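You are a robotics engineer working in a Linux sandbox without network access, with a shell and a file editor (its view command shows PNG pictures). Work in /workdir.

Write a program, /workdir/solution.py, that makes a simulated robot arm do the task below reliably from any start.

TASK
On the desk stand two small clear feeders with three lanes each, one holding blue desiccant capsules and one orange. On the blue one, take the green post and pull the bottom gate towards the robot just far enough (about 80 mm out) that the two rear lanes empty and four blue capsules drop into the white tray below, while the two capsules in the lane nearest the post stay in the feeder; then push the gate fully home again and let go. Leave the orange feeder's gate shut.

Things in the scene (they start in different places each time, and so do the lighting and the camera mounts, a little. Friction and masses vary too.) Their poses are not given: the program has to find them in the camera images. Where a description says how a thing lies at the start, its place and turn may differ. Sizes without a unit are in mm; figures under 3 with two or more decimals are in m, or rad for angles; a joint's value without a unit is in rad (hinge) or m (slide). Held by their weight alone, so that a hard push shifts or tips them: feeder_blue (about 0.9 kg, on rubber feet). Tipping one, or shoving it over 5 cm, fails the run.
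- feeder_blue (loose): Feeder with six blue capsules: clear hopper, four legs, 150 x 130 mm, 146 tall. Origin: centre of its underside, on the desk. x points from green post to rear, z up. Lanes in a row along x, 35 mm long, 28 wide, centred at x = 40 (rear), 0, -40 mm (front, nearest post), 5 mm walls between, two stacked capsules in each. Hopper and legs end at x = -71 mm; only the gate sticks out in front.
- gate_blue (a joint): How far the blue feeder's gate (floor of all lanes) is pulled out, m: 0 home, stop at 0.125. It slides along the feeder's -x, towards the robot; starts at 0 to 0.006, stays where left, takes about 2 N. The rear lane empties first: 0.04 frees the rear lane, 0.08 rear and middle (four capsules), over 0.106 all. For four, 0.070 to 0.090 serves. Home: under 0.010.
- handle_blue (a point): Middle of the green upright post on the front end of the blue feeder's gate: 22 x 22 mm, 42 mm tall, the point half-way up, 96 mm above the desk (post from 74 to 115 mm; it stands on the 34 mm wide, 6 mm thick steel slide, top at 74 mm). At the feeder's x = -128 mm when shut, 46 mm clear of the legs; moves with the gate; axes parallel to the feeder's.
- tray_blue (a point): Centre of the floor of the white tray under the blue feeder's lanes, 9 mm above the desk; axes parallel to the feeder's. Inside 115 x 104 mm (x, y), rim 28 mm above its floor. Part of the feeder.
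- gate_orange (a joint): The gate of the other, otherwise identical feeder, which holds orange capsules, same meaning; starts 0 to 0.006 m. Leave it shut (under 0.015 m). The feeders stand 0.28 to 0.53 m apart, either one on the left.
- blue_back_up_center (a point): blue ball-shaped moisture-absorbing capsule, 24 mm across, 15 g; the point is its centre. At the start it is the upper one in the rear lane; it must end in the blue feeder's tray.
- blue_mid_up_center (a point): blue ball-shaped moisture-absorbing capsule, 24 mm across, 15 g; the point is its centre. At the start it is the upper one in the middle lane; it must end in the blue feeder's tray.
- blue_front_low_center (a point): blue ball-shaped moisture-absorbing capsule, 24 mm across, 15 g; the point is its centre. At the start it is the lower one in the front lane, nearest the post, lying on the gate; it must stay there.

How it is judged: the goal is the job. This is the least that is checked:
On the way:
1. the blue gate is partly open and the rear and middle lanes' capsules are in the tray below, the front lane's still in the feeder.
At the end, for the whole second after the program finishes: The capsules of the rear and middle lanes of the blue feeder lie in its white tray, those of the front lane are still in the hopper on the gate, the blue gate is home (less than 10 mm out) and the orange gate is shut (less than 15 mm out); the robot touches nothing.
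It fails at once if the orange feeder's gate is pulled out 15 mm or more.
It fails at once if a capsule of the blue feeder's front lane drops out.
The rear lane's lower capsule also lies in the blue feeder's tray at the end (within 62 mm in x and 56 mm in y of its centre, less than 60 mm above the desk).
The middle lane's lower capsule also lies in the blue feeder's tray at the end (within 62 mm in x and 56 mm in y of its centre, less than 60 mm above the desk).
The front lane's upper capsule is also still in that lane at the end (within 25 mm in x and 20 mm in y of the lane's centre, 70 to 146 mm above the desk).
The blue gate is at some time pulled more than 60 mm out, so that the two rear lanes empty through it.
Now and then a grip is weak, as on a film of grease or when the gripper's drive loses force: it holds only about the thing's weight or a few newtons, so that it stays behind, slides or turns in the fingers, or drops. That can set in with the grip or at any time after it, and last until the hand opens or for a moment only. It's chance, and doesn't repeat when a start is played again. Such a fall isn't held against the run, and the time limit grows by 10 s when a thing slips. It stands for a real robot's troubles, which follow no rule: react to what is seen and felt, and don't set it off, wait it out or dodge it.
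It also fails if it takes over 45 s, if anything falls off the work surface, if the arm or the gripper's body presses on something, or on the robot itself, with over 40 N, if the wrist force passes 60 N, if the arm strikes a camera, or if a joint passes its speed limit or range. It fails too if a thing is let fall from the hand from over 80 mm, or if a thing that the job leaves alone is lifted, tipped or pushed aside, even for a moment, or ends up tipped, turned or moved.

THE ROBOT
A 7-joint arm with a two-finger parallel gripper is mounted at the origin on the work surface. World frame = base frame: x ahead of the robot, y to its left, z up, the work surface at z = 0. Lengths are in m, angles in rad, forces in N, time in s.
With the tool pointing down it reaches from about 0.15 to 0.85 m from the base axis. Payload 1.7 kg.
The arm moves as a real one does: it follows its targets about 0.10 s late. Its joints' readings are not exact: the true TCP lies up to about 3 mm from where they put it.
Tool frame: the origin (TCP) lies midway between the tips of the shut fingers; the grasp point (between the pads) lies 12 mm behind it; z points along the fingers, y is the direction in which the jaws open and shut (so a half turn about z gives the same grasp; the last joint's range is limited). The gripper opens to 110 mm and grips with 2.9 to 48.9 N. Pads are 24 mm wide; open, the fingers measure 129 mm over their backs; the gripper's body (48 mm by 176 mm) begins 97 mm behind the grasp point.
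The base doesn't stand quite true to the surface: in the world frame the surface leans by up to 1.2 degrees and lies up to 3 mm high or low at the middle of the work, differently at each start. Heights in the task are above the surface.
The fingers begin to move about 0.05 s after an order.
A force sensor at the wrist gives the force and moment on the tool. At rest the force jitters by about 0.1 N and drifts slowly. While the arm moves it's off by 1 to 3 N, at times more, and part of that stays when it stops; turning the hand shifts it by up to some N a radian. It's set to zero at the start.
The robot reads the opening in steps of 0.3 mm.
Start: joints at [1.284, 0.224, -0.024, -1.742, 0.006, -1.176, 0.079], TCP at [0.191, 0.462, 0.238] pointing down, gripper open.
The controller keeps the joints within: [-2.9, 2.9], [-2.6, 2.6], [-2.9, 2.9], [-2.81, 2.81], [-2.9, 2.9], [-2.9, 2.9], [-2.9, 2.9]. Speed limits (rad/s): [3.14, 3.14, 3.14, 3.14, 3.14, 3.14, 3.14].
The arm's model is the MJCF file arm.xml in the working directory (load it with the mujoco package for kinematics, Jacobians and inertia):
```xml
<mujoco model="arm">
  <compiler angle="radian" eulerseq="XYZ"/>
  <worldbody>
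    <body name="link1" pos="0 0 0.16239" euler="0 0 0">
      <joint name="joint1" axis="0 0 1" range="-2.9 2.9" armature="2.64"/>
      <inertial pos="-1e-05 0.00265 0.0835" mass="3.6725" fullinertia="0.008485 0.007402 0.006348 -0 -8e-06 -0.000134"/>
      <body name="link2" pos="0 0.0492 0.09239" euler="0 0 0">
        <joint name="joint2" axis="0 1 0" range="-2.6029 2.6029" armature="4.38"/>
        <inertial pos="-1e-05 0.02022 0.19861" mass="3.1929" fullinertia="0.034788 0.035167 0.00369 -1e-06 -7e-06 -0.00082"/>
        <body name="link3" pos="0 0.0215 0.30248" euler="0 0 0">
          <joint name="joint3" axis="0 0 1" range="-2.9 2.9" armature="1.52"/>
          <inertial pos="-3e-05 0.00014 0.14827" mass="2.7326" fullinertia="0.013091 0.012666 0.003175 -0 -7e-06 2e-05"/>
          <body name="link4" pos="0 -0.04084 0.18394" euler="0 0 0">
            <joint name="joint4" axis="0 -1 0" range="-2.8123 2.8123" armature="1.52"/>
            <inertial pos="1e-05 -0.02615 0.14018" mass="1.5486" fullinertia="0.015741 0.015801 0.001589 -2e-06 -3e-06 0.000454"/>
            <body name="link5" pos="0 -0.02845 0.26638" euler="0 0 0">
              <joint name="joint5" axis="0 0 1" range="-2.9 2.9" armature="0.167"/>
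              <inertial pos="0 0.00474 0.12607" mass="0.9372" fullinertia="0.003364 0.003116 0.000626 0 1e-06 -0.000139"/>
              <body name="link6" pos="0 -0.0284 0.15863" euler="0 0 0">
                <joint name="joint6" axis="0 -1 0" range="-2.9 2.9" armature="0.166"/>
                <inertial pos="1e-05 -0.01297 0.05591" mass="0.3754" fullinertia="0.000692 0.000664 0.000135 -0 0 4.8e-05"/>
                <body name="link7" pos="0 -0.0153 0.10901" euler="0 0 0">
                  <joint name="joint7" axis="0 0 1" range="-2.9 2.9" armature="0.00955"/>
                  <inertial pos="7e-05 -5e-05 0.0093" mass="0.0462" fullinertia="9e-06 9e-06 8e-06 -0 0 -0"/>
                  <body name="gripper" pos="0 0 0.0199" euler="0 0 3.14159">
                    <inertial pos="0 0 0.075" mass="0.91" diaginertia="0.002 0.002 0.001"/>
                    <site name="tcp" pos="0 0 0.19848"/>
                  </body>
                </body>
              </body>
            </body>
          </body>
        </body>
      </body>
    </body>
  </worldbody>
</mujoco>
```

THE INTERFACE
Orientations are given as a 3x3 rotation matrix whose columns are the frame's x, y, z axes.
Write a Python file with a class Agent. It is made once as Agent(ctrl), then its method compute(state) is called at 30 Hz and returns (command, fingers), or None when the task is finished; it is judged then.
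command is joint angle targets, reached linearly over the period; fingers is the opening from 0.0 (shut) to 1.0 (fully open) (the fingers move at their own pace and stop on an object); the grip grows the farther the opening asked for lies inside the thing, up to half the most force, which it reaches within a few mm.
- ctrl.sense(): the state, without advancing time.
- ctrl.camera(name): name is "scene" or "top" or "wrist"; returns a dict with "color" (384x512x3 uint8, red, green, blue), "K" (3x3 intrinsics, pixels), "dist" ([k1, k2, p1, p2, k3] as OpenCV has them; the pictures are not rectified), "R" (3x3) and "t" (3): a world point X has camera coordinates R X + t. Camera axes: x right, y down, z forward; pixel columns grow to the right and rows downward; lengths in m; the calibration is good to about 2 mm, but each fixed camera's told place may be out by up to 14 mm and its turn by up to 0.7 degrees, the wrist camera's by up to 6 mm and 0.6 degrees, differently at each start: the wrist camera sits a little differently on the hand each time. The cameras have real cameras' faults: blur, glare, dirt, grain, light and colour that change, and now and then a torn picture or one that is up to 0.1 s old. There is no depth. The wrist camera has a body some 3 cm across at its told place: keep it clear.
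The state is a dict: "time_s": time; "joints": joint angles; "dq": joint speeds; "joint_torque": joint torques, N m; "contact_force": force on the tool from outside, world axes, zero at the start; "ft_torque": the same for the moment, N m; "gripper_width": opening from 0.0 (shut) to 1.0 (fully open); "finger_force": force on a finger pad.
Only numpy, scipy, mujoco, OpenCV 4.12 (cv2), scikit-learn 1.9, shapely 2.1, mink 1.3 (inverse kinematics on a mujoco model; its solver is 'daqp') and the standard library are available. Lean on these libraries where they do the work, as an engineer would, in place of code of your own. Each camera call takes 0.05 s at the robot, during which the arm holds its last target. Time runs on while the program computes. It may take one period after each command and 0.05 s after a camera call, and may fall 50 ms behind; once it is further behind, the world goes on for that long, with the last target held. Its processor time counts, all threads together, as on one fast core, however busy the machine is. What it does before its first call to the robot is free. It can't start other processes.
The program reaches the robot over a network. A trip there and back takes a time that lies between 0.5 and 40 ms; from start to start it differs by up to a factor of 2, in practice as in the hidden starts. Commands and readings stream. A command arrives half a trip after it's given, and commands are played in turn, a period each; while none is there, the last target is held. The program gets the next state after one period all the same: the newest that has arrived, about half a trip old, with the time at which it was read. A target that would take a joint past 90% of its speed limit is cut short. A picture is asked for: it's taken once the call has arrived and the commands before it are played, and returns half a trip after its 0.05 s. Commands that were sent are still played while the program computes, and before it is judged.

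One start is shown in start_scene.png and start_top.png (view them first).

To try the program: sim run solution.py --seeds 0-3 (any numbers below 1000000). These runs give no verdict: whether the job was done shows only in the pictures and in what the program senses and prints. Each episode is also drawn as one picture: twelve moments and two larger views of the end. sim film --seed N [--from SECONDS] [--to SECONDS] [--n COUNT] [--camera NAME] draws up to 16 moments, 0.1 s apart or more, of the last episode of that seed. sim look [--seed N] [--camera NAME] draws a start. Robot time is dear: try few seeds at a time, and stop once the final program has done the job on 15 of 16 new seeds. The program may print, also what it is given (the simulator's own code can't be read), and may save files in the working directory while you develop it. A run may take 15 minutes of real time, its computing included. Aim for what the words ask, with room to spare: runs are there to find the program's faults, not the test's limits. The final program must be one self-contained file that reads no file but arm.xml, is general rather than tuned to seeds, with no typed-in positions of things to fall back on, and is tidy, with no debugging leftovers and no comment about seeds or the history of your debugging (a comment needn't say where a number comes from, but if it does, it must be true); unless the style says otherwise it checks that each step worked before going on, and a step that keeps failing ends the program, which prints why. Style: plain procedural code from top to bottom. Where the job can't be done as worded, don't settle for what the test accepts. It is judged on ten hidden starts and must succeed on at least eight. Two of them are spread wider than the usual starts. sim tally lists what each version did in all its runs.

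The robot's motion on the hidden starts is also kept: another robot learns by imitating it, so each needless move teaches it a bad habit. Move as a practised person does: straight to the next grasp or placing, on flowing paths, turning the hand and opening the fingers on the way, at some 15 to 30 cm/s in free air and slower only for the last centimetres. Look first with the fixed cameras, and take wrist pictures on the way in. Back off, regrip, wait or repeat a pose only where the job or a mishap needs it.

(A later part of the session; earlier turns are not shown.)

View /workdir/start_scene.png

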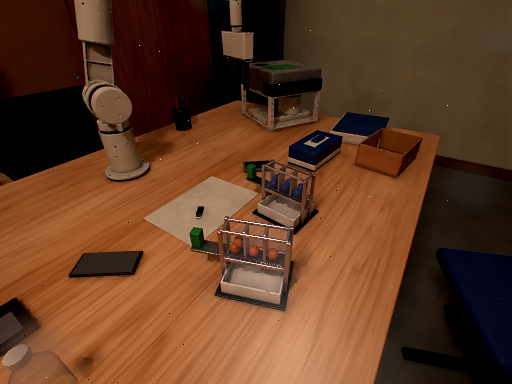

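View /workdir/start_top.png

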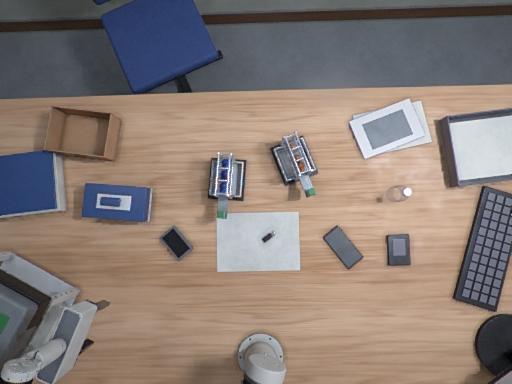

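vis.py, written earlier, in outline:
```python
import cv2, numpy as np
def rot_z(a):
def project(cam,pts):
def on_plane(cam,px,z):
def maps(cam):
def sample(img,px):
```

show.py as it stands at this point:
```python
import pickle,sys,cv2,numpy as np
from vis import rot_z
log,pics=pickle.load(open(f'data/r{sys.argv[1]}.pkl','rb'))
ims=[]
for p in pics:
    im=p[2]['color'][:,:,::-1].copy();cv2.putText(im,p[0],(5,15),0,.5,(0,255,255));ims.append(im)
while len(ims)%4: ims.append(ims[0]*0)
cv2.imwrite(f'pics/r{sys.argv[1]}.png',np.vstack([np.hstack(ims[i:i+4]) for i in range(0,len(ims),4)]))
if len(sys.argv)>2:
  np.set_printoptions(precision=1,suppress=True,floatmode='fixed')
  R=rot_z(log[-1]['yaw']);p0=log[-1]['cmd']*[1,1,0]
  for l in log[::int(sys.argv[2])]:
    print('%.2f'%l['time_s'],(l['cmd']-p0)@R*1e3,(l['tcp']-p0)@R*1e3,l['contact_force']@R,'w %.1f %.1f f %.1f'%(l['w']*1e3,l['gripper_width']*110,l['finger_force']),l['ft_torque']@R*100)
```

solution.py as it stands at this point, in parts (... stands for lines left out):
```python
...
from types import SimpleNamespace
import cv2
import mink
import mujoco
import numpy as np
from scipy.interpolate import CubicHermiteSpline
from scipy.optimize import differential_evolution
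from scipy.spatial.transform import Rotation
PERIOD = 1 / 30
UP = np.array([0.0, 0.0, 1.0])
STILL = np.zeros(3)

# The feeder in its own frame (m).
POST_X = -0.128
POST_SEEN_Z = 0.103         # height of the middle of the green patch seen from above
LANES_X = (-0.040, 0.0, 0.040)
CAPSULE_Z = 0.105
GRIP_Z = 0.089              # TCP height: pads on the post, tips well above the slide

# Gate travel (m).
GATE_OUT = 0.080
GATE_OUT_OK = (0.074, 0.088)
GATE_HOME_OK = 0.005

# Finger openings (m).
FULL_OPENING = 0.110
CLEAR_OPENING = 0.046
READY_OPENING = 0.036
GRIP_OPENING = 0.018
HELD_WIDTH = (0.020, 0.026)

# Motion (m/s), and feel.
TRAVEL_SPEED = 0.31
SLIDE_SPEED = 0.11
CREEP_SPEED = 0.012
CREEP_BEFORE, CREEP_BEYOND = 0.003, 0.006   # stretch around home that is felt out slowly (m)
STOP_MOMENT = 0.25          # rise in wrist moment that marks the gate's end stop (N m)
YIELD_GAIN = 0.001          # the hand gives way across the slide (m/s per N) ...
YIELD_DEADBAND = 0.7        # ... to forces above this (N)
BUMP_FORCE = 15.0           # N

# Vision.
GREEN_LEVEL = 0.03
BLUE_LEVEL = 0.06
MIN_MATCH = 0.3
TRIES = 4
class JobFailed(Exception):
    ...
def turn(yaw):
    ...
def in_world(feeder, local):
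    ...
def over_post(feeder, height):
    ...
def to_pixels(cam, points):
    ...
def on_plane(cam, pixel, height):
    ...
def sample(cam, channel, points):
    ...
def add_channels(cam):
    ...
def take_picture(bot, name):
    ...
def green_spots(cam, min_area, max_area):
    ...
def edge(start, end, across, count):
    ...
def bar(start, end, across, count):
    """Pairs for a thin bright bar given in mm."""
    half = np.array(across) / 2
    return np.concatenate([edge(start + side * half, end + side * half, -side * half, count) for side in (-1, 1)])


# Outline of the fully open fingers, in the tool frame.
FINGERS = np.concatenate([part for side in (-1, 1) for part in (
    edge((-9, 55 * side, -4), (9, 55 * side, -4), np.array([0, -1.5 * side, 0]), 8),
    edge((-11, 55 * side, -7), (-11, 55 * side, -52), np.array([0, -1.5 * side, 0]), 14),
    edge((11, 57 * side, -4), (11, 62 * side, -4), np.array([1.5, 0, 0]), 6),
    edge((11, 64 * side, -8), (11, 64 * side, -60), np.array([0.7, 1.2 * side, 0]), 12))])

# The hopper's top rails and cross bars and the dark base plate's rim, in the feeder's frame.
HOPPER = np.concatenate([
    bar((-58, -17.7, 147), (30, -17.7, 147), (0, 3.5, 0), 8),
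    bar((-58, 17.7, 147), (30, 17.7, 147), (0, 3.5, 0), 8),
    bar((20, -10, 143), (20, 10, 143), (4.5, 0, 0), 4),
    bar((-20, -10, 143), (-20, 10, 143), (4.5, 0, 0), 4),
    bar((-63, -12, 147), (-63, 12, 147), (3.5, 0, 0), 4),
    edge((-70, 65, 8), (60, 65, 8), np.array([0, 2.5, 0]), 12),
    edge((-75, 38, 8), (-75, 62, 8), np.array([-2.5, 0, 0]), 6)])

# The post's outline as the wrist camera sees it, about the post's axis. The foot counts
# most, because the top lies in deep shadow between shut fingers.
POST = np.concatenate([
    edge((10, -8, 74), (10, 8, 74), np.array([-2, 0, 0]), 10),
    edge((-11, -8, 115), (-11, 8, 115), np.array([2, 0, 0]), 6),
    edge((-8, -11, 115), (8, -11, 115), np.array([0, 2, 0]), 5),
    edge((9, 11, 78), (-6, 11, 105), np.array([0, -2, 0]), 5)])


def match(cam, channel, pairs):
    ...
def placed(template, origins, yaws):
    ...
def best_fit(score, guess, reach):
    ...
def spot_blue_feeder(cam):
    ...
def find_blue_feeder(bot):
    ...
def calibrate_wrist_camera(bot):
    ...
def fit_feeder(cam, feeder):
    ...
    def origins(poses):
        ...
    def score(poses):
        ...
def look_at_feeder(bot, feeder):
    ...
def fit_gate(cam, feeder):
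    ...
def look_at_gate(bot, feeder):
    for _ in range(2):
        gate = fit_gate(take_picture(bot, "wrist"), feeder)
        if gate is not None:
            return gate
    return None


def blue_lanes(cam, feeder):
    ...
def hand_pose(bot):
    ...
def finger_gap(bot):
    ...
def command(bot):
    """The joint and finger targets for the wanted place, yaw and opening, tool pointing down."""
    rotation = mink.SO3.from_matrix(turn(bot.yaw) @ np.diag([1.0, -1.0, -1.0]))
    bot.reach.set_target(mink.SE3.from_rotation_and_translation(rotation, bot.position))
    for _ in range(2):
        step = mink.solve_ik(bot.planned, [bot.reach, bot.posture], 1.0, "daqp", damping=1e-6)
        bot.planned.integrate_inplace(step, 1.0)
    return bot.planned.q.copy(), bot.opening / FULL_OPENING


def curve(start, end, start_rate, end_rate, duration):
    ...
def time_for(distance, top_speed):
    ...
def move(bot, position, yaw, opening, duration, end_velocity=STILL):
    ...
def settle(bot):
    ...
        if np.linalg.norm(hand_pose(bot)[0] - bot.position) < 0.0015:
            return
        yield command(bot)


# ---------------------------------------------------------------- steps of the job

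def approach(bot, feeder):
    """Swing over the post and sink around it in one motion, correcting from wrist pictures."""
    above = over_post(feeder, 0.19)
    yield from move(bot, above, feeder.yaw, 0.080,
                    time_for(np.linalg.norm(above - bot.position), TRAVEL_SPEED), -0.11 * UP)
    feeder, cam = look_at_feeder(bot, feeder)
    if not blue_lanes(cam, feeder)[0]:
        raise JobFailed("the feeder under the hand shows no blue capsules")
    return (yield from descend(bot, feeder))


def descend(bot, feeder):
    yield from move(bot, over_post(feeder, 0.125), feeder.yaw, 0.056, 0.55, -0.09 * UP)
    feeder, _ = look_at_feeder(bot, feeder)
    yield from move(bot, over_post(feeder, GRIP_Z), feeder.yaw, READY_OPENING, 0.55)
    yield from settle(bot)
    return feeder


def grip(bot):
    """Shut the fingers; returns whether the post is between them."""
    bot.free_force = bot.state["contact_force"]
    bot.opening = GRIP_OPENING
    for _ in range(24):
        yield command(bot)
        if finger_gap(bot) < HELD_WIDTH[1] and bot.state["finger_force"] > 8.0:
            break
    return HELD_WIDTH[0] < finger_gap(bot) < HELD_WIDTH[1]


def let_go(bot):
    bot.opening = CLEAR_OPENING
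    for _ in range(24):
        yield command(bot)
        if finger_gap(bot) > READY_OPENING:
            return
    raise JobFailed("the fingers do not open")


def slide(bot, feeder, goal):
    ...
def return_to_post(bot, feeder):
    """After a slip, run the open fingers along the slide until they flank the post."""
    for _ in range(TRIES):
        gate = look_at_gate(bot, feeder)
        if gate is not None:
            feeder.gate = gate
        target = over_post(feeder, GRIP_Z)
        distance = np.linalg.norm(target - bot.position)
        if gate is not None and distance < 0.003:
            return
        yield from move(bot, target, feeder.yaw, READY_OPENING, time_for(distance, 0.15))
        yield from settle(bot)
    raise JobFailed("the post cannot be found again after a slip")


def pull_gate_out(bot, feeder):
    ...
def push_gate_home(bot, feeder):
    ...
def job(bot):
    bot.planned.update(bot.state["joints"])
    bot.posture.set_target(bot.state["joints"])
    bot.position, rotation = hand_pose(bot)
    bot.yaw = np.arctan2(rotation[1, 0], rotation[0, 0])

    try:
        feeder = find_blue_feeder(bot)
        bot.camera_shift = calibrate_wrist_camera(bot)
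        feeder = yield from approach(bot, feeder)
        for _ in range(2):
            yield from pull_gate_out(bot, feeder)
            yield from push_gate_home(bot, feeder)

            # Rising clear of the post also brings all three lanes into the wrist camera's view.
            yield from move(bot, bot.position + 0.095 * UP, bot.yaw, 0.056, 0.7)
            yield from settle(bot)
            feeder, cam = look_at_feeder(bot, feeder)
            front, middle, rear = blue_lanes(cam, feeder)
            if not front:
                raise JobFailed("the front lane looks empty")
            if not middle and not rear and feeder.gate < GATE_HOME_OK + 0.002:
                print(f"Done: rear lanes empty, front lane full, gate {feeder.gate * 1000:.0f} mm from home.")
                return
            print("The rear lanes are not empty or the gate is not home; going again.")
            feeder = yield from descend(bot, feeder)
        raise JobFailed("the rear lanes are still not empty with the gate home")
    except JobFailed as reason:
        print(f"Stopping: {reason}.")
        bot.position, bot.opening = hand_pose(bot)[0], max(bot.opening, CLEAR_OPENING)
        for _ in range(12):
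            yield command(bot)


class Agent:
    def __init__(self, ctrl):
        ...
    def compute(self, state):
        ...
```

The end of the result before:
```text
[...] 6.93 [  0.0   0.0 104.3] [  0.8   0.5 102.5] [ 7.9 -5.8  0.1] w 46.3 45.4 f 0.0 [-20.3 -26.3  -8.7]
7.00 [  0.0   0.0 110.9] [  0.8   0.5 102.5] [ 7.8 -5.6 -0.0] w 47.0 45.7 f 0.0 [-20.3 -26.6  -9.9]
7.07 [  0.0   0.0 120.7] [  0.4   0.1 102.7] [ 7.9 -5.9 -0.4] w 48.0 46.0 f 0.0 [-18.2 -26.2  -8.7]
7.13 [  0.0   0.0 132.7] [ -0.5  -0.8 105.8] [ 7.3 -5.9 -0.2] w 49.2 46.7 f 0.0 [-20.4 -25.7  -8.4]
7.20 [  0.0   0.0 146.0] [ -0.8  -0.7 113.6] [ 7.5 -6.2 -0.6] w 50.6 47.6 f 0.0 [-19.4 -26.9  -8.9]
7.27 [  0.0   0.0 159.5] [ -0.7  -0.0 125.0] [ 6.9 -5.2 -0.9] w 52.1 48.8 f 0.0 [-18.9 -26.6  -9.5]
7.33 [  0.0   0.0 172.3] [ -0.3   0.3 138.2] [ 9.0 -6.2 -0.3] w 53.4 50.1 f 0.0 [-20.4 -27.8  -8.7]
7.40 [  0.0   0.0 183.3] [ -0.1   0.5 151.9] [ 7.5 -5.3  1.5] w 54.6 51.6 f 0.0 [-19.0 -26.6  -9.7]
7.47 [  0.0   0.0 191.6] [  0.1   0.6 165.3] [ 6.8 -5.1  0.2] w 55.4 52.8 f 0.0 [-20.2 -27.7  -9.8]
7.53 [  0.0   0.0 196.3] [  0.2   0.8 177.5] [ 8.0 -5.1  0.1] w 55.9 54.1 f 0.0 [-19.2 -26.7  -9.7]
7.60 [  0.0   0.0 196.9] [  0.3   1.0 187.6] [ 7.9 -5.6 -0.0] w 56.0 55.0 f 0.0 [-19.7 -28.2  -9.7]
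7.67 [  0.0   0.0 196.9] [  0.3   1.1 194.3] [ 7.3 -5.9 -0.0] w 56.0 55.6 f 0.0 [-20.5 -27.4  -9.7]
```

```bash
cd /workdir; cat > stop.py <<'E'
import pickle,sys,numpy as np
from vis import rot_z
for n in sys.argv[1:]:
    log,pics=pickle.load(open(f'data/r{n}.pkl','rb'))
    R=rot_z(log[-1]['yaw']);h=[l for l in log if l['finger_force']>5 and l['w']<.02];p0=h[0]['tcp'];m0=h[0]['ft_torque']
    fr=[l for l in log if l['time_s']<h[0]['time_s'] and l['finger_force']==0][-3]
    print(n,'out %.1f'%min((l['tcp']-p0)@R[:,0]*1e3 for l in h),'maxF',np.abs([(l['contact_force']-fr['contact_force'])@R for l in h]).max(0).round(1),' '.join('%.1f:%.0f'%((l['tcp']-p0)@R[:,0]*1e3,(l['ft_torque']-fr['ft_torque'])@R[:,1]*100) for l in h[-16:]))
E
python3 stop.py 2 3 4 5; python3 show.py 3
```

View /workdir/pics/r3.png

View /workdir/pics/film_18_0.png

```text
2 out -80.0 maxF [3.8 2.1 4.3] -6.1:30 -4.6:29 -3.5:28 -2.6:28 -2.0:28 -1.7:28 -1.4:28 -1.1:28 -0.8:28 -0.4:26 -0.0:27 0.3:29 0.8:28 1.2:28 1.6:28 2.1:28
3 out -81.0 maxF [3.5 2.  3. ] -6.0:32 -5.7:33 -5.3:33 -5.0:33 -4.6:31 -4.2:33 -3.7:33 -3.3:33 -2.8:34 -2.3:34 -1.9:34 -1.4:34 -1.0:34 -0.5:34 -0.1:34 0.4:35
4 out -81.0 maxF [3.3 2.8 4.6] -4.1:39 -3.7:38 -3.4:40 -3.1:39 -2.8:39 -2.4:39 -2.0:39 -1.6:40 -1.1:39 -0.7:39 -0.3:38 0.1:38 0.6:38 0.9:39 1.4:38 1.8:37
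5 out -81.8 maxF [3.7 4.2 6.2] -7.3:36 -6.9:36 -6.6:35 -6.2:35 -5.8:34 -5.3:34 -4.9:34 -4.4:33 -4.0:33 -3.5:33 -3.1:32 -2.7:34 -2.3:33 -1.8:33 -1.4:32 -1.0:33
```

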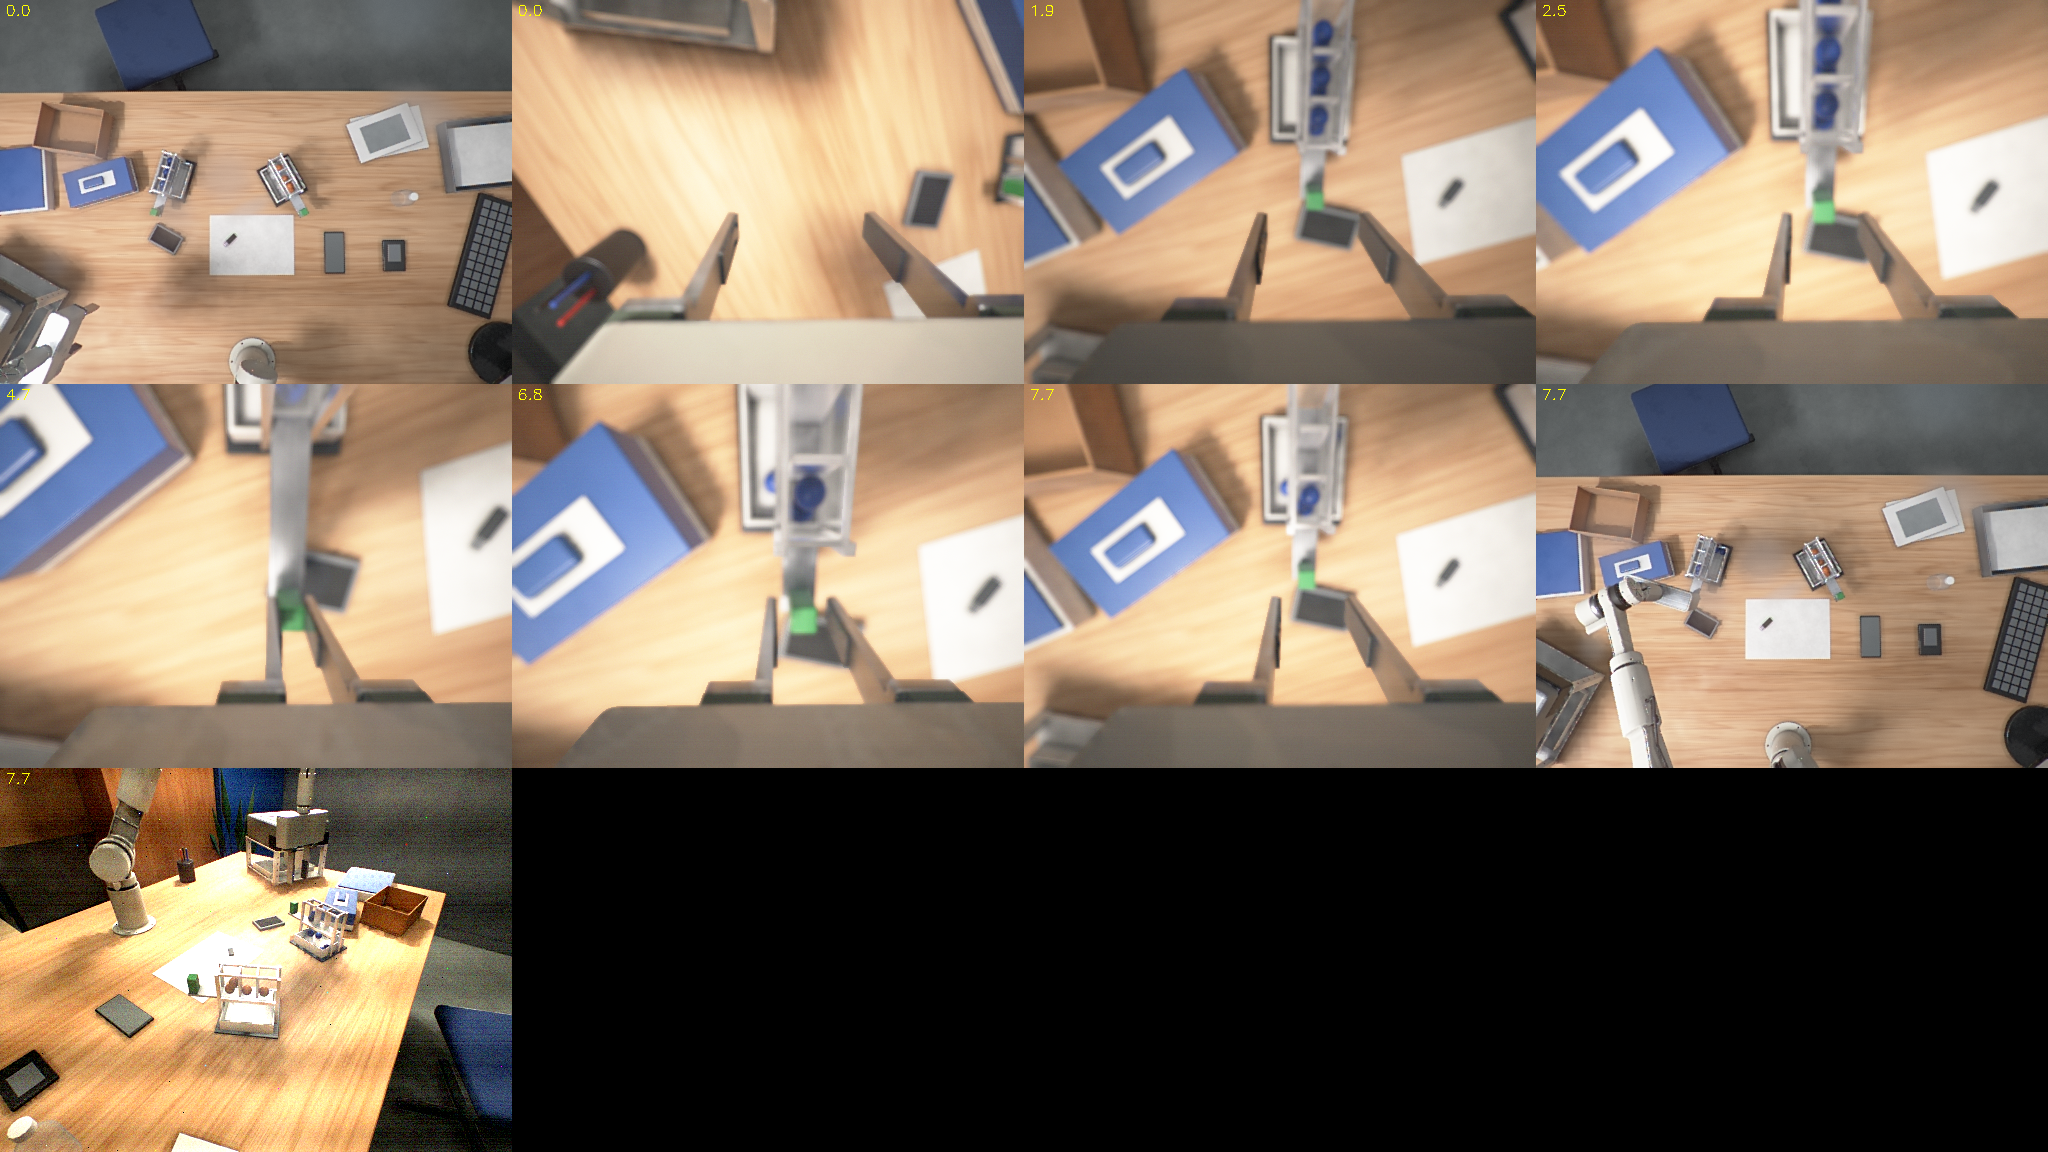

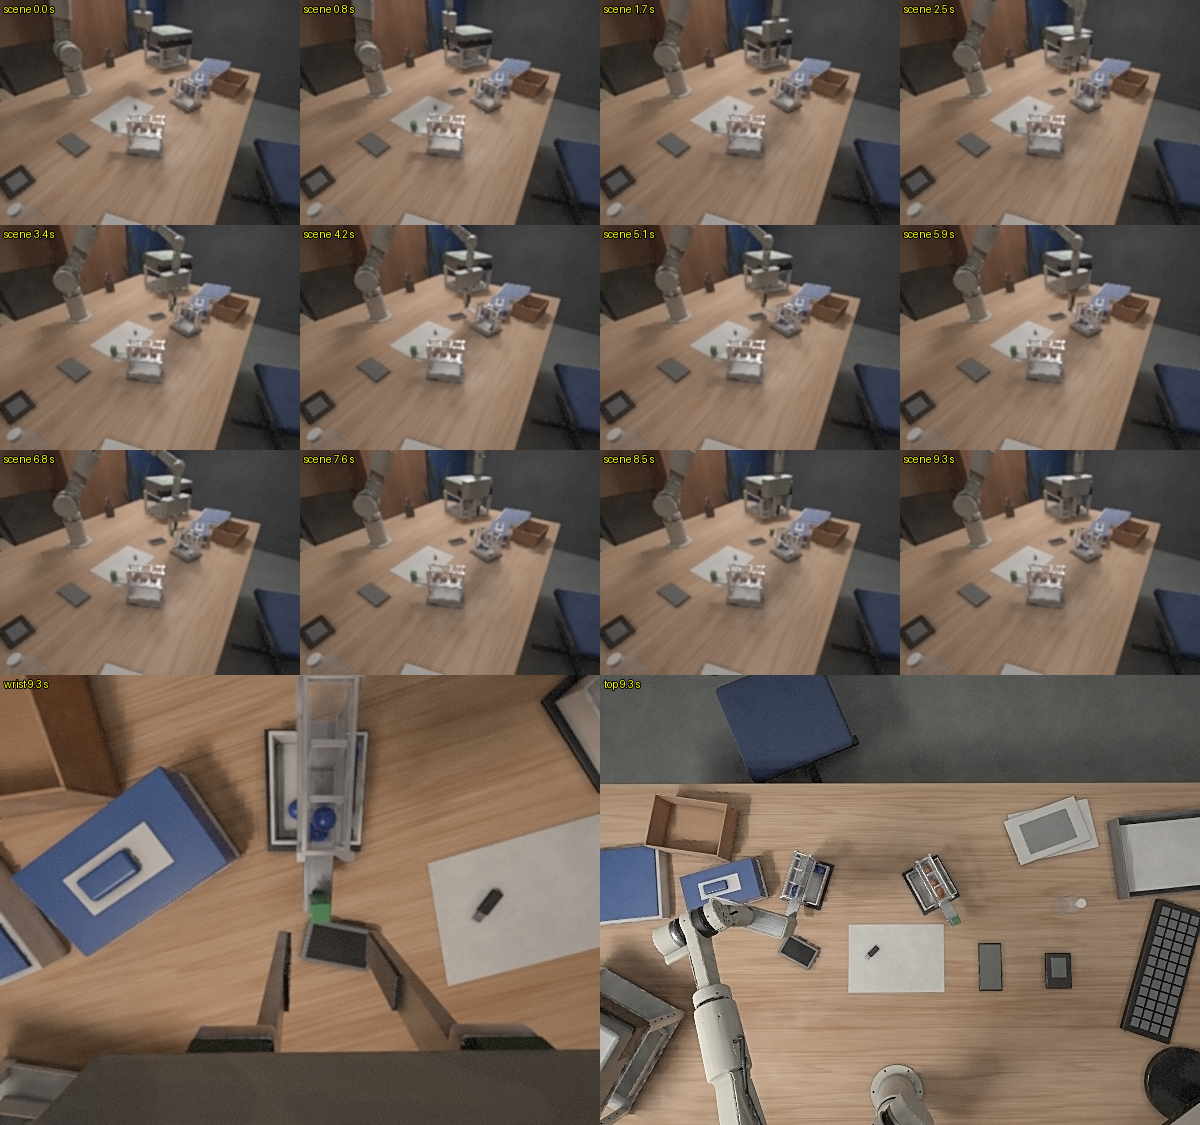

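```bash
cd /workdir; (sed 's/CREEP_BEFORE, CREEP_BEYOND = 0.003, 0.006/CREEP_BEFORE, CREEP_BEYOND = 0.003, 0.013/' solution.py; cat wrap.txt; cat <<'E'
_job=job;_l=look_at_feeder;LAST=[]
def look_at_feeder(b,f):
    r=_l(b,f);LAST.append(r[0]);return r
def job(bot):
    yield from _job(bot)
    f=LAST[-1]
    yield from move(bot,over_post(f,.127),f.yaw,0.0,1.0)
    for _ in range(10): yield command(bot)
    f0=bot.state['contact_force'][2]
    for _ in range(110):
        bot.position=bot.position-UP*.00025
        yield command(bot)
        if bot.state['contact_force'][2]-f0>1.8: break
    print('touch desk z %.1f'%(hand_pose(bot)[0][2]*1e3-115))
    yield from move(bot,over_post(f,.14),f.yaw,0.0,.4)
E
) > cal.py; sim run cal.py --seeds 0-3; python3 stop.py 6 7 8 9
```

```text
seed 0: ran (13.77 s)
  peaks (forces smoothed over 0.04 s; joint_speed as a share of its limit): {'wrist_N': 4.82, 'joint_speed': 0.18}
  printed:
      fit [ 1.9  2.6 -0.3] d [ 1.9  2.6 -0.3] q 0.75 8ms
      fit [511.3 313.7  10.4 -16.    2.8] d [ 3.7  0.7 10.4 -0.   2.8] q 0.51 36ms
      fit [513.9 313.   13.1 -16.   -0.9] d [ 6.6  0.4  2.7  0.  -3.7] q 0.48 32ms
      gate 77.0
    Gate pulled 77 mm out.
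      gate -4.5
      fit [516.3 313.3  12.4 -16.   -2.1] d [ 4.7  0.4 -0.7  0.   2.4] q 0.48 32ms
    Done: rear lanes empty, front lane full, gate -2 mm from home.
    touch desk z 6.0
    log 7
seed 1: ran (14.77 s)
  peaks (forces smoothed over 0.04 s; joint_speed as a share of its limit): {'wrist_N': 6.79, 'joint_speed': 0.26}
  printed:
      fit [-4.   1.7 -0.9] d [-4.   1.7 -0.9] q 0.91 6ms
      fit [ 4.911e+02 -2.093e+02  2.700e+00  1.620e+01 -2.000e-01] d [ 1.3  0.9  2.7  1.2 -0.2] q 0.60 40ms
      fit [ 492.3 -209.6    3.3   16.4   -1. ] d [ 0.9  1.   0.6  0.1 -0.8] q 0.65 36ms
      gate 79.5
    Gate pulled 80 mm out.
      gate -3.5
      fit [ 493.6 -208.4    3.9   16.6   -1.6] d [1.1 1.1 0.6 0.3 1.9] q 0.60 32ms
    Done: rear lanes empty, front lane full, gate -2 mm from home.
    touch desk z 1.3
    log 8
seed 2: ran (12.85 s)
  peaks (forces smoothed over 0.04 s; joint_speed as a share of its limit): {'wrist_N': 6.05, 'joint_speed': 0.16}
  printed:
      fit [0.7 3.3 1.9] d [0.7 3.3 1.9] q 0.76 12ms
      fit [506.4 306.2   6.2 -14.2  -1.3] d [ 5.3  0.9  6.2 -1.2 -1.3] q 0.50 32ms
      fit [ 5.055e+02  3.074e+02  5.100e+00 -1.440e+01 -1.000e-01] d [ 1.9  2.1 -1.1 -0.2  1.2] q 0.48 36ms
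      gate 81.0
    Gate pulled 81 mm out.
      gate -3.5
      fit [508.  306.9   5.8 -14.3  -2.5] d [4.7 0.6 0.7 0.1 1. ] q 0.49 36ms
    Done: rear lanes empty, front lane full, gate -2 mm from home.
    touch desk z 3.2
    log 6
seed 3: ran (15.14 s)
  peaks (forces smoothed over 0.04 s; joint_speed as a share of its limit): {'wrist_N': 8.21, 'joint_speed': 0.23}
  printed:
      fit [ 0.1 -0.5 -3. ] d [ 0.1 -0.5 -3. ] q 0.86 8ms
      fit [ 466.2 -127.7    1.2    3.4   -2.7] d [-0.6  0.3  1.2  0.4 -2.7] q 0.66 32ms
      fit [ 466.5 -127.9   -0.8    3.4   -2.2] d [-1.8 -0.3 -2.   0.   0.5] q 0.72 32ms
      gate 77.0
    Gate pulled 77 mm out.
      gate -4.5
      fit [ 4.670e+02 -1.272e+02 -2.000e-01  3.200e+00 -3.500e+00] d [-1.1 -0.1  0.6 -0.2  1. ] q 0.68 24ms
    Done: rear lanes empty, front lane full, gate -3 mm from home.
    touch desk z -5.3
    log 9
seed 0 drawn, picture: /workdir/pics/film_22_0.png
seed 1 drawn, picture: /workdir/pics/film_22_1.png
seed 2 drawn, picture: /workdir/pics/film_22_2.png
seed 3 drawn, picture: /workdir/pics/film_22_3.png
4 run
6 out -80.0 maxF [3.8 2.1 4.3] -6.1:30 -4.6:29 -3.5:28 -2.6:28 -2.0:28 -1.7:28 -1.4:28 -1.1:28 -0.8:28 -0.4:26 -0.0:27 0.3:29 0.8:28 1.2:28 1.6:28 2.1:28
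7 out -81.0 maxF [3.5 2.  3. ] -4.6:31 -4.2:33 -3.7:33 -3.3:33 -2.8:34 -2.3:34 -1.9:34 -1.4:34 -1.0:34 -0.5:34 -0.1:34 0.4:35 0.8:34 1.3:35 1.7:35 2.1:56
8 out -81.0 maxF [3.3 2.8 4.6] -4.1:39 -3.7:38 -3.4:40 -3.1:39 -2.8:40 -2.4:39 -2.0:39 -1.6:40 -1.1:39 -0.7:39 -0.3:38 0.1:38 0.6:38 0.9:39 1.4:38 1.8:37
9 out -81.8 maxF [3.7 4.2 6.2] -5.3:34 -4.9:34 -4.4:33 -4.0:33 -3.5:33 -3.1:32 -2.7:34 -2.3:33 -1.8:33 -1.4:32 -1.0:33 -0.6:32 -0.2:33 0.2:33 0.6:31 1.0:32
```

```bash
cd /workdir; cat > refit.py <<'E'
import pickle,numpy as np,solution as S
from solution import bar,edge,match,placed,turn,best_fit
from scipy.optimize import minimize
np.set_printoptions(precision=1,suppress=True)
truth={7:(6.0,2.0,[513.9,313,-16]),8:(1.3,2.0,[492.3,-209.6,16.4]),6:(3.2,2.2,[505.5,307.4,-14.4]),9:(-5.3,1.2,[466.5,-127.9,3.4])}
V=[]
for n,(z,g,p) in truth.items():
    log,pics=pickle.load(open(f'data/r{n}.pkl','rb'))
    for k,gg in((2,g),(3,g),(6,0)): V.append((S.add_channels(pics[k][2]),np.array([p[0]/1e3,p[1]/1e3,z/1e3,np.radians(p[2]),gg/1e3])))
def T(g):
    ry,rz,b1,b2,bz,fx,px,py,xr,xf=g;A=np.array
    return np.concatenate([bar((-58,-ry,rz),(30,-ry,rz),(0,3.5,0),8),bar((-58,ry,rz),(30,ry,rz),(0,3.5,0),8),bar((b1,-10,bz),(b1,10,bz),(4.5,0,0),4),bar((b2,-10,bz),(b2,10,bz),(4.5,0,0),4),bar((fx,-12,rz),(fx,12,rz),(3.5,0,0),4),edge((-70,py,8),(60,py,8),A([0,2.5,0]),12),edge((px,38,8),(px,62,8),A([-2.5,0,0]),6)]),np.concatenate([edge((xr,-8,74),(xr,8,74),A([-2,0,0]),10),edge((xf,-8,115),(xf,8,115),A([2,0,0]),6),edge((-8,-11,115),(8,-11,115),A([0,2,0]),5),edge((9,11,78),(-6,11,105),A([0,-2,0]),5)])
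def sc(c,t,P):
    o=P[:,:3]+turn(P[:,3])[:,:,0]*(P[:,4:]+.128)
    return .6*match(c,'bright',placed(t[0],o,P[:,3]))+.4*match(c,'green',placed(t[1],P[:,:3],P[:,3]))
g=np.array([17.7,147,20,-20,143,-63,-75,65,10,-11.])
for it in range(6):
    t=T(g);Ps=[best_fit(lambda P:sc(c,t,P),P0,[.008,.008,1e-6,.03,1e-6])[0] for c,P0 in V]
    f=lambda g:-np.mean([sc(c,t,P[None]) for t in [T(g)] for (c,_),P in zip(V,Ps)])+2e-3*((g[2]-20)**2+(g[3]+20)**2+(g[9]+11)**2)
    r=minimize(f,g,method='Nelder-Mead',options=dict(initial_simplex=np.vstack([g,g+np.eye(10)*1.5]),maxfev=600));g=r.x;print(g,r.fun)
for gg in (g,):
  t=T(gg)
  for c,P0 in V:
    x,q=best_fit(lambda P:sc(c,t,P),P0,[.008,.008,.013,.09,.009]);print((x-P0)*[1e3,1e3,1e3,57.3,1e3],round(q,2))
E
OMP_NUM_THREADS=1 python3 refit.py
```

```text
[ 17.7 151.8  20.1 -20.1 142.2 -63.2 -75.2  66.9   8.9 -10.1] -0.58892478057271
[ 17.7 152.4  20.  -20.2 142.2 -63.2 -75.5  67.    8.9 -10.1] -0.5927062726483984
[ 17.6 152.9  20.  -20.2 141.9 -63.2 -75.5  66.9   8.8 -10.1] -0.5932531180041742
[ 17.6 153.3  20.  -20.2 141.8 -63.2 -75.6  66.9   8.7 -10.2] -0.5937621277167965
[ 17.5 153.7  20.  -20.2 141.4 -63.2 -75.7  66.8   8.7 -10.2] -0.594259133045997
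[ 17.5 154.3  19.9 -20.3 141.6 -63.2 -75.6  66.8   8.7 -10.2] -0.5945661883265374
[-3.5  0.6 -0.7  0.1  2.5] 0.52
[-3.4 -0.1 -0.7  0.3  3.3] 0.51
[ 1.3  0.2  0.7  0.  -0. ] 0.5
[-2.3 -0.2 -2.6 -0.  -0.2] 0.62
[-1.7 -0.9 -1.7  0.2 -0.1] 0.69
[ 0.5  0.9 -0.5  0.2  0.2] 0.62
[-3.1 -1.3 -3.4  0.6  1.5] 0.54
[-1.6 -0.1 -1.5  0.2  0.4] 0.54
[ 0.9 -0.7 -0.3  0.4 -0.1] 0.53
[-1.2  0.   3.4  0.  -2.1] 0.7
[-1.4 -0.5  0.6  0.3 -0.8] 0.76
[-0.2  0.4  1.9 -0.  -1.6] 0.71
```

```bash
cd /workdir; sed -i 's/ry,rz,b1,b2,bz,fx,px,py,xr,xf=g;A=np.array/ry,rz,b1,b2,bz,fx,px,py,xr,xf=g;A=np.array;rz=146/' refit.py; OMP_NUM_THREADS=1 python3 refit.py
```

```text
[ 18.4 146.8  19.9 -20.2 142.9 -63.7 -75.3  67.    8.9 -10. ] -0.581546725639321
[ 18.3 147.9  20.  -20.1 142.5 -63.8 -75.6  67.4   8.9 -10.1] -0.589207102291295
[ 18.3 148.9  19.9 -20.2 142.4 -63.8 -75.6  67.6   8.9 -10.1] -0.5901001657319248
[ 18.3 149.7  19.9 -20.2 142.2 -63.9 -75.8  67.6   8.9 -10.1] -0.5903888567212069
[ 18.3 149.8  19.9 -20.2 142.2 -63.9 -75.8  67.6   8.9 -10.1] -0.5903577498896944
[ 18.3 149.8  19.9 -20.2 142.2 -63.9 -75.8  67.6   8.9 -10.1] -0.5903294923878621
[-3.2  0.4  0.4 -0.5  1.8] 0.52
[-2.2 -0.1  2.1 -0.2  1. ] 0.5
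[ 0.9  0.   0.1 -0.2  0.1] 0.5
[-2.4 -0.7 -3.  -0.3 -0.2] 0.62
[-1.6 -1.1 -1.6 -0.2 -0.3] 0.68
[ 0.1  0.4 -1.6  0.1  0.7] 0.62
[-3.1 -1.3 -3.1  0.1  1.1] 0.54
[-1.9 -0.2 -1.8 -0.2  0.2] 0.53
[ 0.6 -0.6 -0.7 -0.   0.2] 0.53
[-1.5 -0.   2.5 -0.2 -1.9] 0.7
[-1.5 -0.7  0.6 -0.1 -1.1] 0.75
[-0.6  0.4  1.2 -0.4 -1.6] 0.7
```

```bash
cd /workdir; python3 - <<'E'
s=open('solution.py').read()
def rep(a,b):
    global s
    assert a in s,a
    s=s.replace(a,b)
rep("(-58, -17.7, 147), (30, -17.7, 147)","(-58, -18.3, 146), (30, -18.3, 146)")
rep("(-58, 17.7, 147), (30, 17.7, 147)","(-58, 18.3, 146), (30, 18.3, 146)")
s=s.replace(", 143)",", 142)")
rep("(-63, -12, 147), (-63, 12, 147)","(-64, -12, 146), (-64, 12, 146)")
rep("(-70, 65, 8), (60, 65, 8)","(-70, 67, 8), (60, 67, 8)")
rep("(-75, 38, 8), (-75, 62, 8)","(-75.5, 38, 8), (-75.5, 62, 8)")
rep("(10, -8, 74), (10, 8, 74)","(9, -8, 74), (9, 8, 74)")
rep("(-11, -8, 115), (-11, 8, 115)","(-10, -8, 115), (-10, 8, 115)")
rep("0.003, 0.006 ","0.003, 0.007 ")
rep("(0.074, 0.088)","(0.073, 0.088)")
rep("GRIP_Z = 0.089              # TCP height: pads on the post, tips well above the slide",
    "GRIP_Z = 0.088              # TCP height: pads on the post, tips well above the slide\nVIEW_Z = 0.185              # TCP height from which the wrist camera sees all three lanes\nGRIP_TOLERANCE = np.array([0.004, 0.002, 0.005])")
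rep("CLEAR_OPENING = 0.046\nREADY_OPENING = 0.036\n","TRAVEL_OPENING = 0.075\nCLEAR_OPENING = 0.048\nRELEASED_WIDTH = 0.036\n")
rep("if finger_gap(bot) > READY_OPENING","if finger_gap(bot) > RELEASED_WIDTH")
a=s.index("def approach(");b=s.index("def grip(")
s=s[:a]+'''def approach(bot, feeder):
    """Swing over the post, arriving already sinking, and correct the pose from a wrist picture."""
    above = over_post(feeder, VIEW_Z)
    yield from move(bot, above, feeder.yaw, TRAVEL_OPENING,
                    time_for(np.linalg.norm(above - bot.position), TRAVEL_SPEED), -SINK_SPEED * UP)
    feeder, cam = look_at_feeder(bot, feeder)
    if not blue_lanes(cam, feeder)[0]:
        raise JobFailed("the feeder under the hand shows no blue capsules")
    return feeder


def flanks_post(bot, feeder):
    error = (over_post(feeder, GRIP_Z) - bot.position) @ turn(feeder.yaw)
    return np.all(np.abs(error) < GRIP_TOLERANCE) and abs(feeder.yaw - bot.yaw) < 0.025


def move_to_post(bot, feeder):
    target = over_post(feeder, GRIP_Z)
    yield from move(bot, target, feeder.yaw, CLEAR_OPENING, time_for(np.linalg.norm(target - bot.position), 0.16))
    yield from settle(bot)


def descend(bot, feeder):
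    """Sink around the post and check, at rest, that it stands between the pads."""
    yield from move_to_post(bot, feeder)
    feeder, _ = look_at_feeder(bot, feeder)
    if not flanks_post(bot, feeder):
        yield from move_to_post(bot, feeder)
    return feeder


'''+s[b:]
a=s.index("        target = over_post(feeder, GRIP_Z)\n        distance");b=s.index('    raise JobFailed("the post cannot')
s=s[:a]+'''            if flanks_post(bot, feeder):
                return
        yield from move_to_post(bot, feeder)
'''+s[b:]
rep("SLIDE_SPEED = 0.11","SINK_SPEED = 0.12\nSLIDE_SPEED = 0.11")
rep("        for _ in range(2):\n            yield from pull","        for _ in range(2):\n            feeder = yield from descend(bot, feeder)\n            yield from pull")
rep('going again.")\n            feeder = yield from descend(bot, feeder)\n','going again.")\n')
rep("bot.position + 0.095 * UP, bot.yaw, 0.056, 0.7","bot.position + (VIEW_Z - GRIP_Z) * UP, bot.yaw, CLEAR_OPENING, 0.7")
rep("feeder.gate < GATE_HOME_OK + 0.002","feeder.gate < GATE_HOME_OK")
rep("GATE_HOME_OK = 0.005","GATE_HOME_OK = 0.006")
open('solution.py','w').write(s)
E
sed -i "s/l\['finger_force'\]>5 and l\['w'\]<.02\]/l['finger_force']>5]/; s/h\[-16:\]/h[-10:]/" stop.py
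sed -i "s/^import pickle,os,time/import pickle,os,time\nnp.set_printoptions(suppress=True)/; s/n=len(\[f for f in os.listdir('data') if f\[0\]=='r'\])/n=int(time.time()*1e3)%10**7/" wrap.txt
cat solution.py wrap.txt > dev.py; sim run dev.py --seeds 4-11 | tee out.txt; python3 stop.py $(grep -oP 'log \K\d+' out.txt)
```

```text
seed 4: ran (9.26 s)
  peaks (forces smoothed over 0.04 s; joint_speed as a share of its limit): {'wrist_N': 7.14, 'joint_speed': 0.15}
  printed:
      fit [ 0.  -3.1  5.4] d [ 0.  -3.1  5.4] q 0.73 8ms
      fit [544.5 131.5   1.  -13.7   1.8] d [0.6 0.2 1.  1.3 1.8] q 0.67 28ms
      fit [544.  131.2   1.6 -13.5   2.2] d [-0.2  0.6  0.7  0.2  0.4] q 0.61 28ms
      gate 80.0
    Gate pulled 80 mm out.
      gate 1.0
      fit [545.1 131.    1.3 -13.6   1.1] d [ 1.   0.4 -0.4 -0.1  0.1] q 0.64 24ms
    Done: rear lanes empty, front lane full, gate 1 mm from home.
    log 4284696
seed 5: ran (10.72 s)
  peaks (forces smoothed over 0.04 s; joint_speed as a share of its limit): {'wrist_N': 4.68, 'joint_speed': 0.26}
  printed:
      fit [ 1.2 -5.4  1.1] d [ 1.2 -5.4  1.1] q 0.83 8ms
      fit [ 455.8 -224.5   -4.8   -7.4    4.7] d [-1.5  0.  -4.8  0.6  4.7] q 0.62 27ms
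      fit [ 459.2 -225.2   -4.9   -7.2    2. ] d [-2.3 -0.2 -0.   0.2 -2.7] q 0.58 32ms
      gate 81.0
    Gate pulled 81 mm out.
      gate -1.0
      fit [ 461.2 -224.9   -3.3   -7.5   -0.7] d [-0.8  0.1  1.5 -0.3  0.3] q 0.63 32ms
    Done: rear lanes empty, front lane full, gate -1 mm from home.
    log 4285354
seed 6: ran (8.88 s)
  peaks (forces smoothed over 0.04 s; joint_speed as a share of its limit): {'wrist_N': 5.9, 'joint_speed': 0.14}
  printed:
      fit [ 1.8  0.5 -4.5] d [ 1.8  0.5 -4.5] q 0.93 12ms
      fit [501.3 176.4  -0.5  -3.6   2.9] d [ 2.   0.5 -0.5 -0.6  2.9] q 0.55 28ms
      fit [500.6 176.    0.7  -3.7   4. ] d [-0.   0.4  1.2 -0.1  1.2] q 0.50 34ms
      gate 80.5
    Gate pulled 81 mm out.
      gate 1.5
      fit [503.1 176.1  -2.4  -3.5   1.7] d [ 1.   0.2 -3.1  0.2  0.2] q 0.52 32ms
    Done: rear lanes empty, front lane full, gate 2 mm from home.
    log 4284659
seed 7: ran (15.1 s)
  peaks (forces smoothed over 0.04 s; joint_speed as a share of its limit): {'wrist_N': 8.98, 'joint_speed': 0.19}
  printed:
      fit [-1.6 -0.2  0.1] d [-1.6 -0.2  0.1] q 0.85 12ms
      fit [506.1 -47.6   4.6  -8.4  -0.9] d [ 1.   0.3  4.6  0.6 -0.9] q 0.67 28ms
      fit [505.9 -47.1   2.4  -8.3   0.9] d [-0.3  0.  -2.2  0.2  1.8] q 0.69 28ms
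      gate 78.5
    Gate pulled 79 mm out.
      gate 5.5
      fit [500.8 -46.    4.   -8.3  -0.9] d [ 0.6  0.5  1.7 -0.1 -6.4] q 0.66 28ms
    The rear lanes are not empty or the gate is not home; going again.
      fit [501.5 -45.8   2.7  -8.1  -0.2] d [-0.1  0.1 -1.4  0.3  0.7] q 0.69 28ms
      gate 77.0
    Gate pulled 77 mm out.
      gate 0.0
      fit [500.8 -46.8   3.7  -8.1  -1.1] d [ 0.3  0.4  1.  -0.  -1.1] q 0.68 24ms
    Done: rear lanes empty, front lane full, gate -1 mm from home.
    log 4289458
seed 8: ran (9.09 s)
  peaks (forces smoothed over 0.04 s; joint_speed as a share of its limit): {'wrist_N': 3.99, 'joint_speed': 0.15}
  printed:
      fit [-2.2  1.  -0.8] d [-2.2  1.  -0.8] q 0.87 8ms
      fit [514.5 181.4  -0.9  10.   -0.1] d [-0.   0.3 -0.9 -1.  -0.1] q 0.65 28ms
      fit [512.8 181.1  -3.8  10.3   3.3] d [-2.8 -0.5 -2.9  0.3  3.4] q 0.63 32ms
      gate 79.5
    Gate pulled 80 mm out.
      gate 1.5
      fit [515.7 181.8  -1.7  10.    0.2] d [-0.8  0.1  2.1 -0.4 -1.3] q 0.69 31ms
    Done: rear lanes empty, front lane full, gate 0 mm from home.
    log 4293627
seed 9: ran (10.83 s)
  peaks (forces smoothed over 0.04 s; joint_speed as a share of its limit): {'wrist_N': 6.49, 'joint_speed': 0.28}
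  printed:
      fit [ 2.4 -0.8 -1.5] d [ 2.4 -0.8 -1.5] q 0.79 12ms
      fit [ 479.7 -259.6    0.9    9.6    3. ] d [0.5 0.2 0.9 1.6 3. ] q 0.61 32ms
      fit [ 480.  -260.5   -0.    10.2    2.8] d [-1.  -0.  -1.   0.5 -0.3] q 0.62 32ms
      gate 80.0
    Gate pulled 80 mm out.
      gate 1.0
      fit [ 481.7 -258.4    0.9    9.4    1.6] d [ 0.5  0.1  0.9 -0.8  0.6] q 0.61 22ms
    Done: rear lanes empty, front lane full, gate 2 mm from home.
    log 4294372
seed 10: ran (9.15 s)
  peaks (forces smoothed over 0.04 s; joint_speed as a share of its limit): {'wrist_N': 5.66, 'joint_speed': 0.15}
  printed:
      fit [-4.1  1.9  4.7] d [-4.1  1.9  4.7] q 0.79 8ms
      fit [553.6 179.6   1.4 -11.6   3.8] d [0.1 0.3 1.4 0.4 3.8] q 0.53 27ms
      fit [553.4 179.3   3.1 -11.9   4.1] d [ 0.   0.6  1.8 -0.2  0.3] q 0.47 28ms
      gate 80.5
    Gate pulled 81 mm out.
      gate -0.5
      fit [557.9 178.6   2.3 -11.7  -0.8] d [ 0.3  0.4 -0.9  0.2 -0.3] q 0.50 28ms
    Done: rear lanes empty, front lane full, gate -1 mm from home.
    log 4293867
seed 11: ran (8.92 s)
  peaks (forces smoothed over 0.04 s; joint_speed as a share of its limit): {'wrist_N': 4.4, 'joint_speed': 0.21}
  printed:
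      fit [1.9 3.3 2.8] d [1.9 3.3 2.8] q 0.89 8ms
      fit [431.9 258.   -7.9 -15.6   7.3] d [-4.4  0.8 -7.9 -0.6  7.3] q 0.65 28ms
      fit [436.1 257.4  -8.6 -15.2   4.4] d [-5.1  0.1 -0.7  0.4 -2.9] q 0.61 27ms
      gate 78.5
    Gate pulled 79 mm out.
      gate 2.5
      fit [437.7 255.5  -5.1 -15.1   0.3] d [-0.5 -0.1  3.5  0.1 -2.2] q 0.60 24ms
    Done: rear lanes empty, front lane full, gate 0 mm from home.
    log 4297133
seed 4 drawn, picture: /workdir/pics/film_30_4.png
seed 5 drawn, picture: /workdir/pics/film_30_5.png
seed 6 drawn, picture: /workdir/pics/film_30_6.png
seed 7 drawn, picture: /workdir/pics/film_30_7.png
seed 8 drawn, picture: /workdir/pics/film_30_8.png
seed 9 drawn, picture: /workdir/pics/film_30_9.png
seed 10 drawn, picture: /workdir/pics/film_30_10.png
seed 11 drawn, picture: /workdir/pics/film_30_11.png
8 run
4284696 out -78.1 maxF [7.1 3.4 3.6] -0.9:30 -0.4:30 -0.1:30 0.2:31 0.6:32 1.0:32 1.4:49 1.4:76 1.4:108 1.4:131
4285354 out -78.0 maxF [4.7 2.9 4. ] 1.3:33 1.7:32 2.1:31 2.5:31 3.0:32 3.4:31 3.9:30 4.2:75 4.2:66 4.2:94
4284659 out -76.2 maxF [6.3 2.8 3.8] -1.4:31 -0.2:30 0.8:31 1.4:32 1.9:33 2.2:33 2.6:58 2.5:67 2.5:98 2.6:103
4289458 out -85.5 maxF [8.4 4.2 6.7] -8.2:37 -7.8:38 -7.3:38 -6.9:37 -6.5:38 -6.0:37 -5.6:38 -5.5:73 -5.5:102 -5.5:122
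4293627 out -76.7 maxF [3.7 3.2 3.5] -3.3:31 -2.0:29 -1.1:29 -0.4:30 0.0:30 0.4:31 0.6:51 0.7:62 0.9:65 1.3:62
4294372 out -77.4 maxF [6.1 3.9 4.4] -0.8:37 -0.1:36 0.3:37 0.7:37 1.0:37 1.4:38 1.8:54 1.8:69 1.8:90 1.8:107
4293867 out -76.1 maxF [6.5 3.  3.6] 1.4:34 1.8:33 2.2:32 2.6:34 3.0:33 3.4:33 3.8:34 4.0:82 4.0:96 4.0:104
4297133 out -75.5 maxF [4.3 2.7 4.8] -1.8:23 -0.8:23 -0.2:24 0.2:25 0.5:26 0.8:26 1.1:51 1.1:58 1.2:73 1.4:85
```

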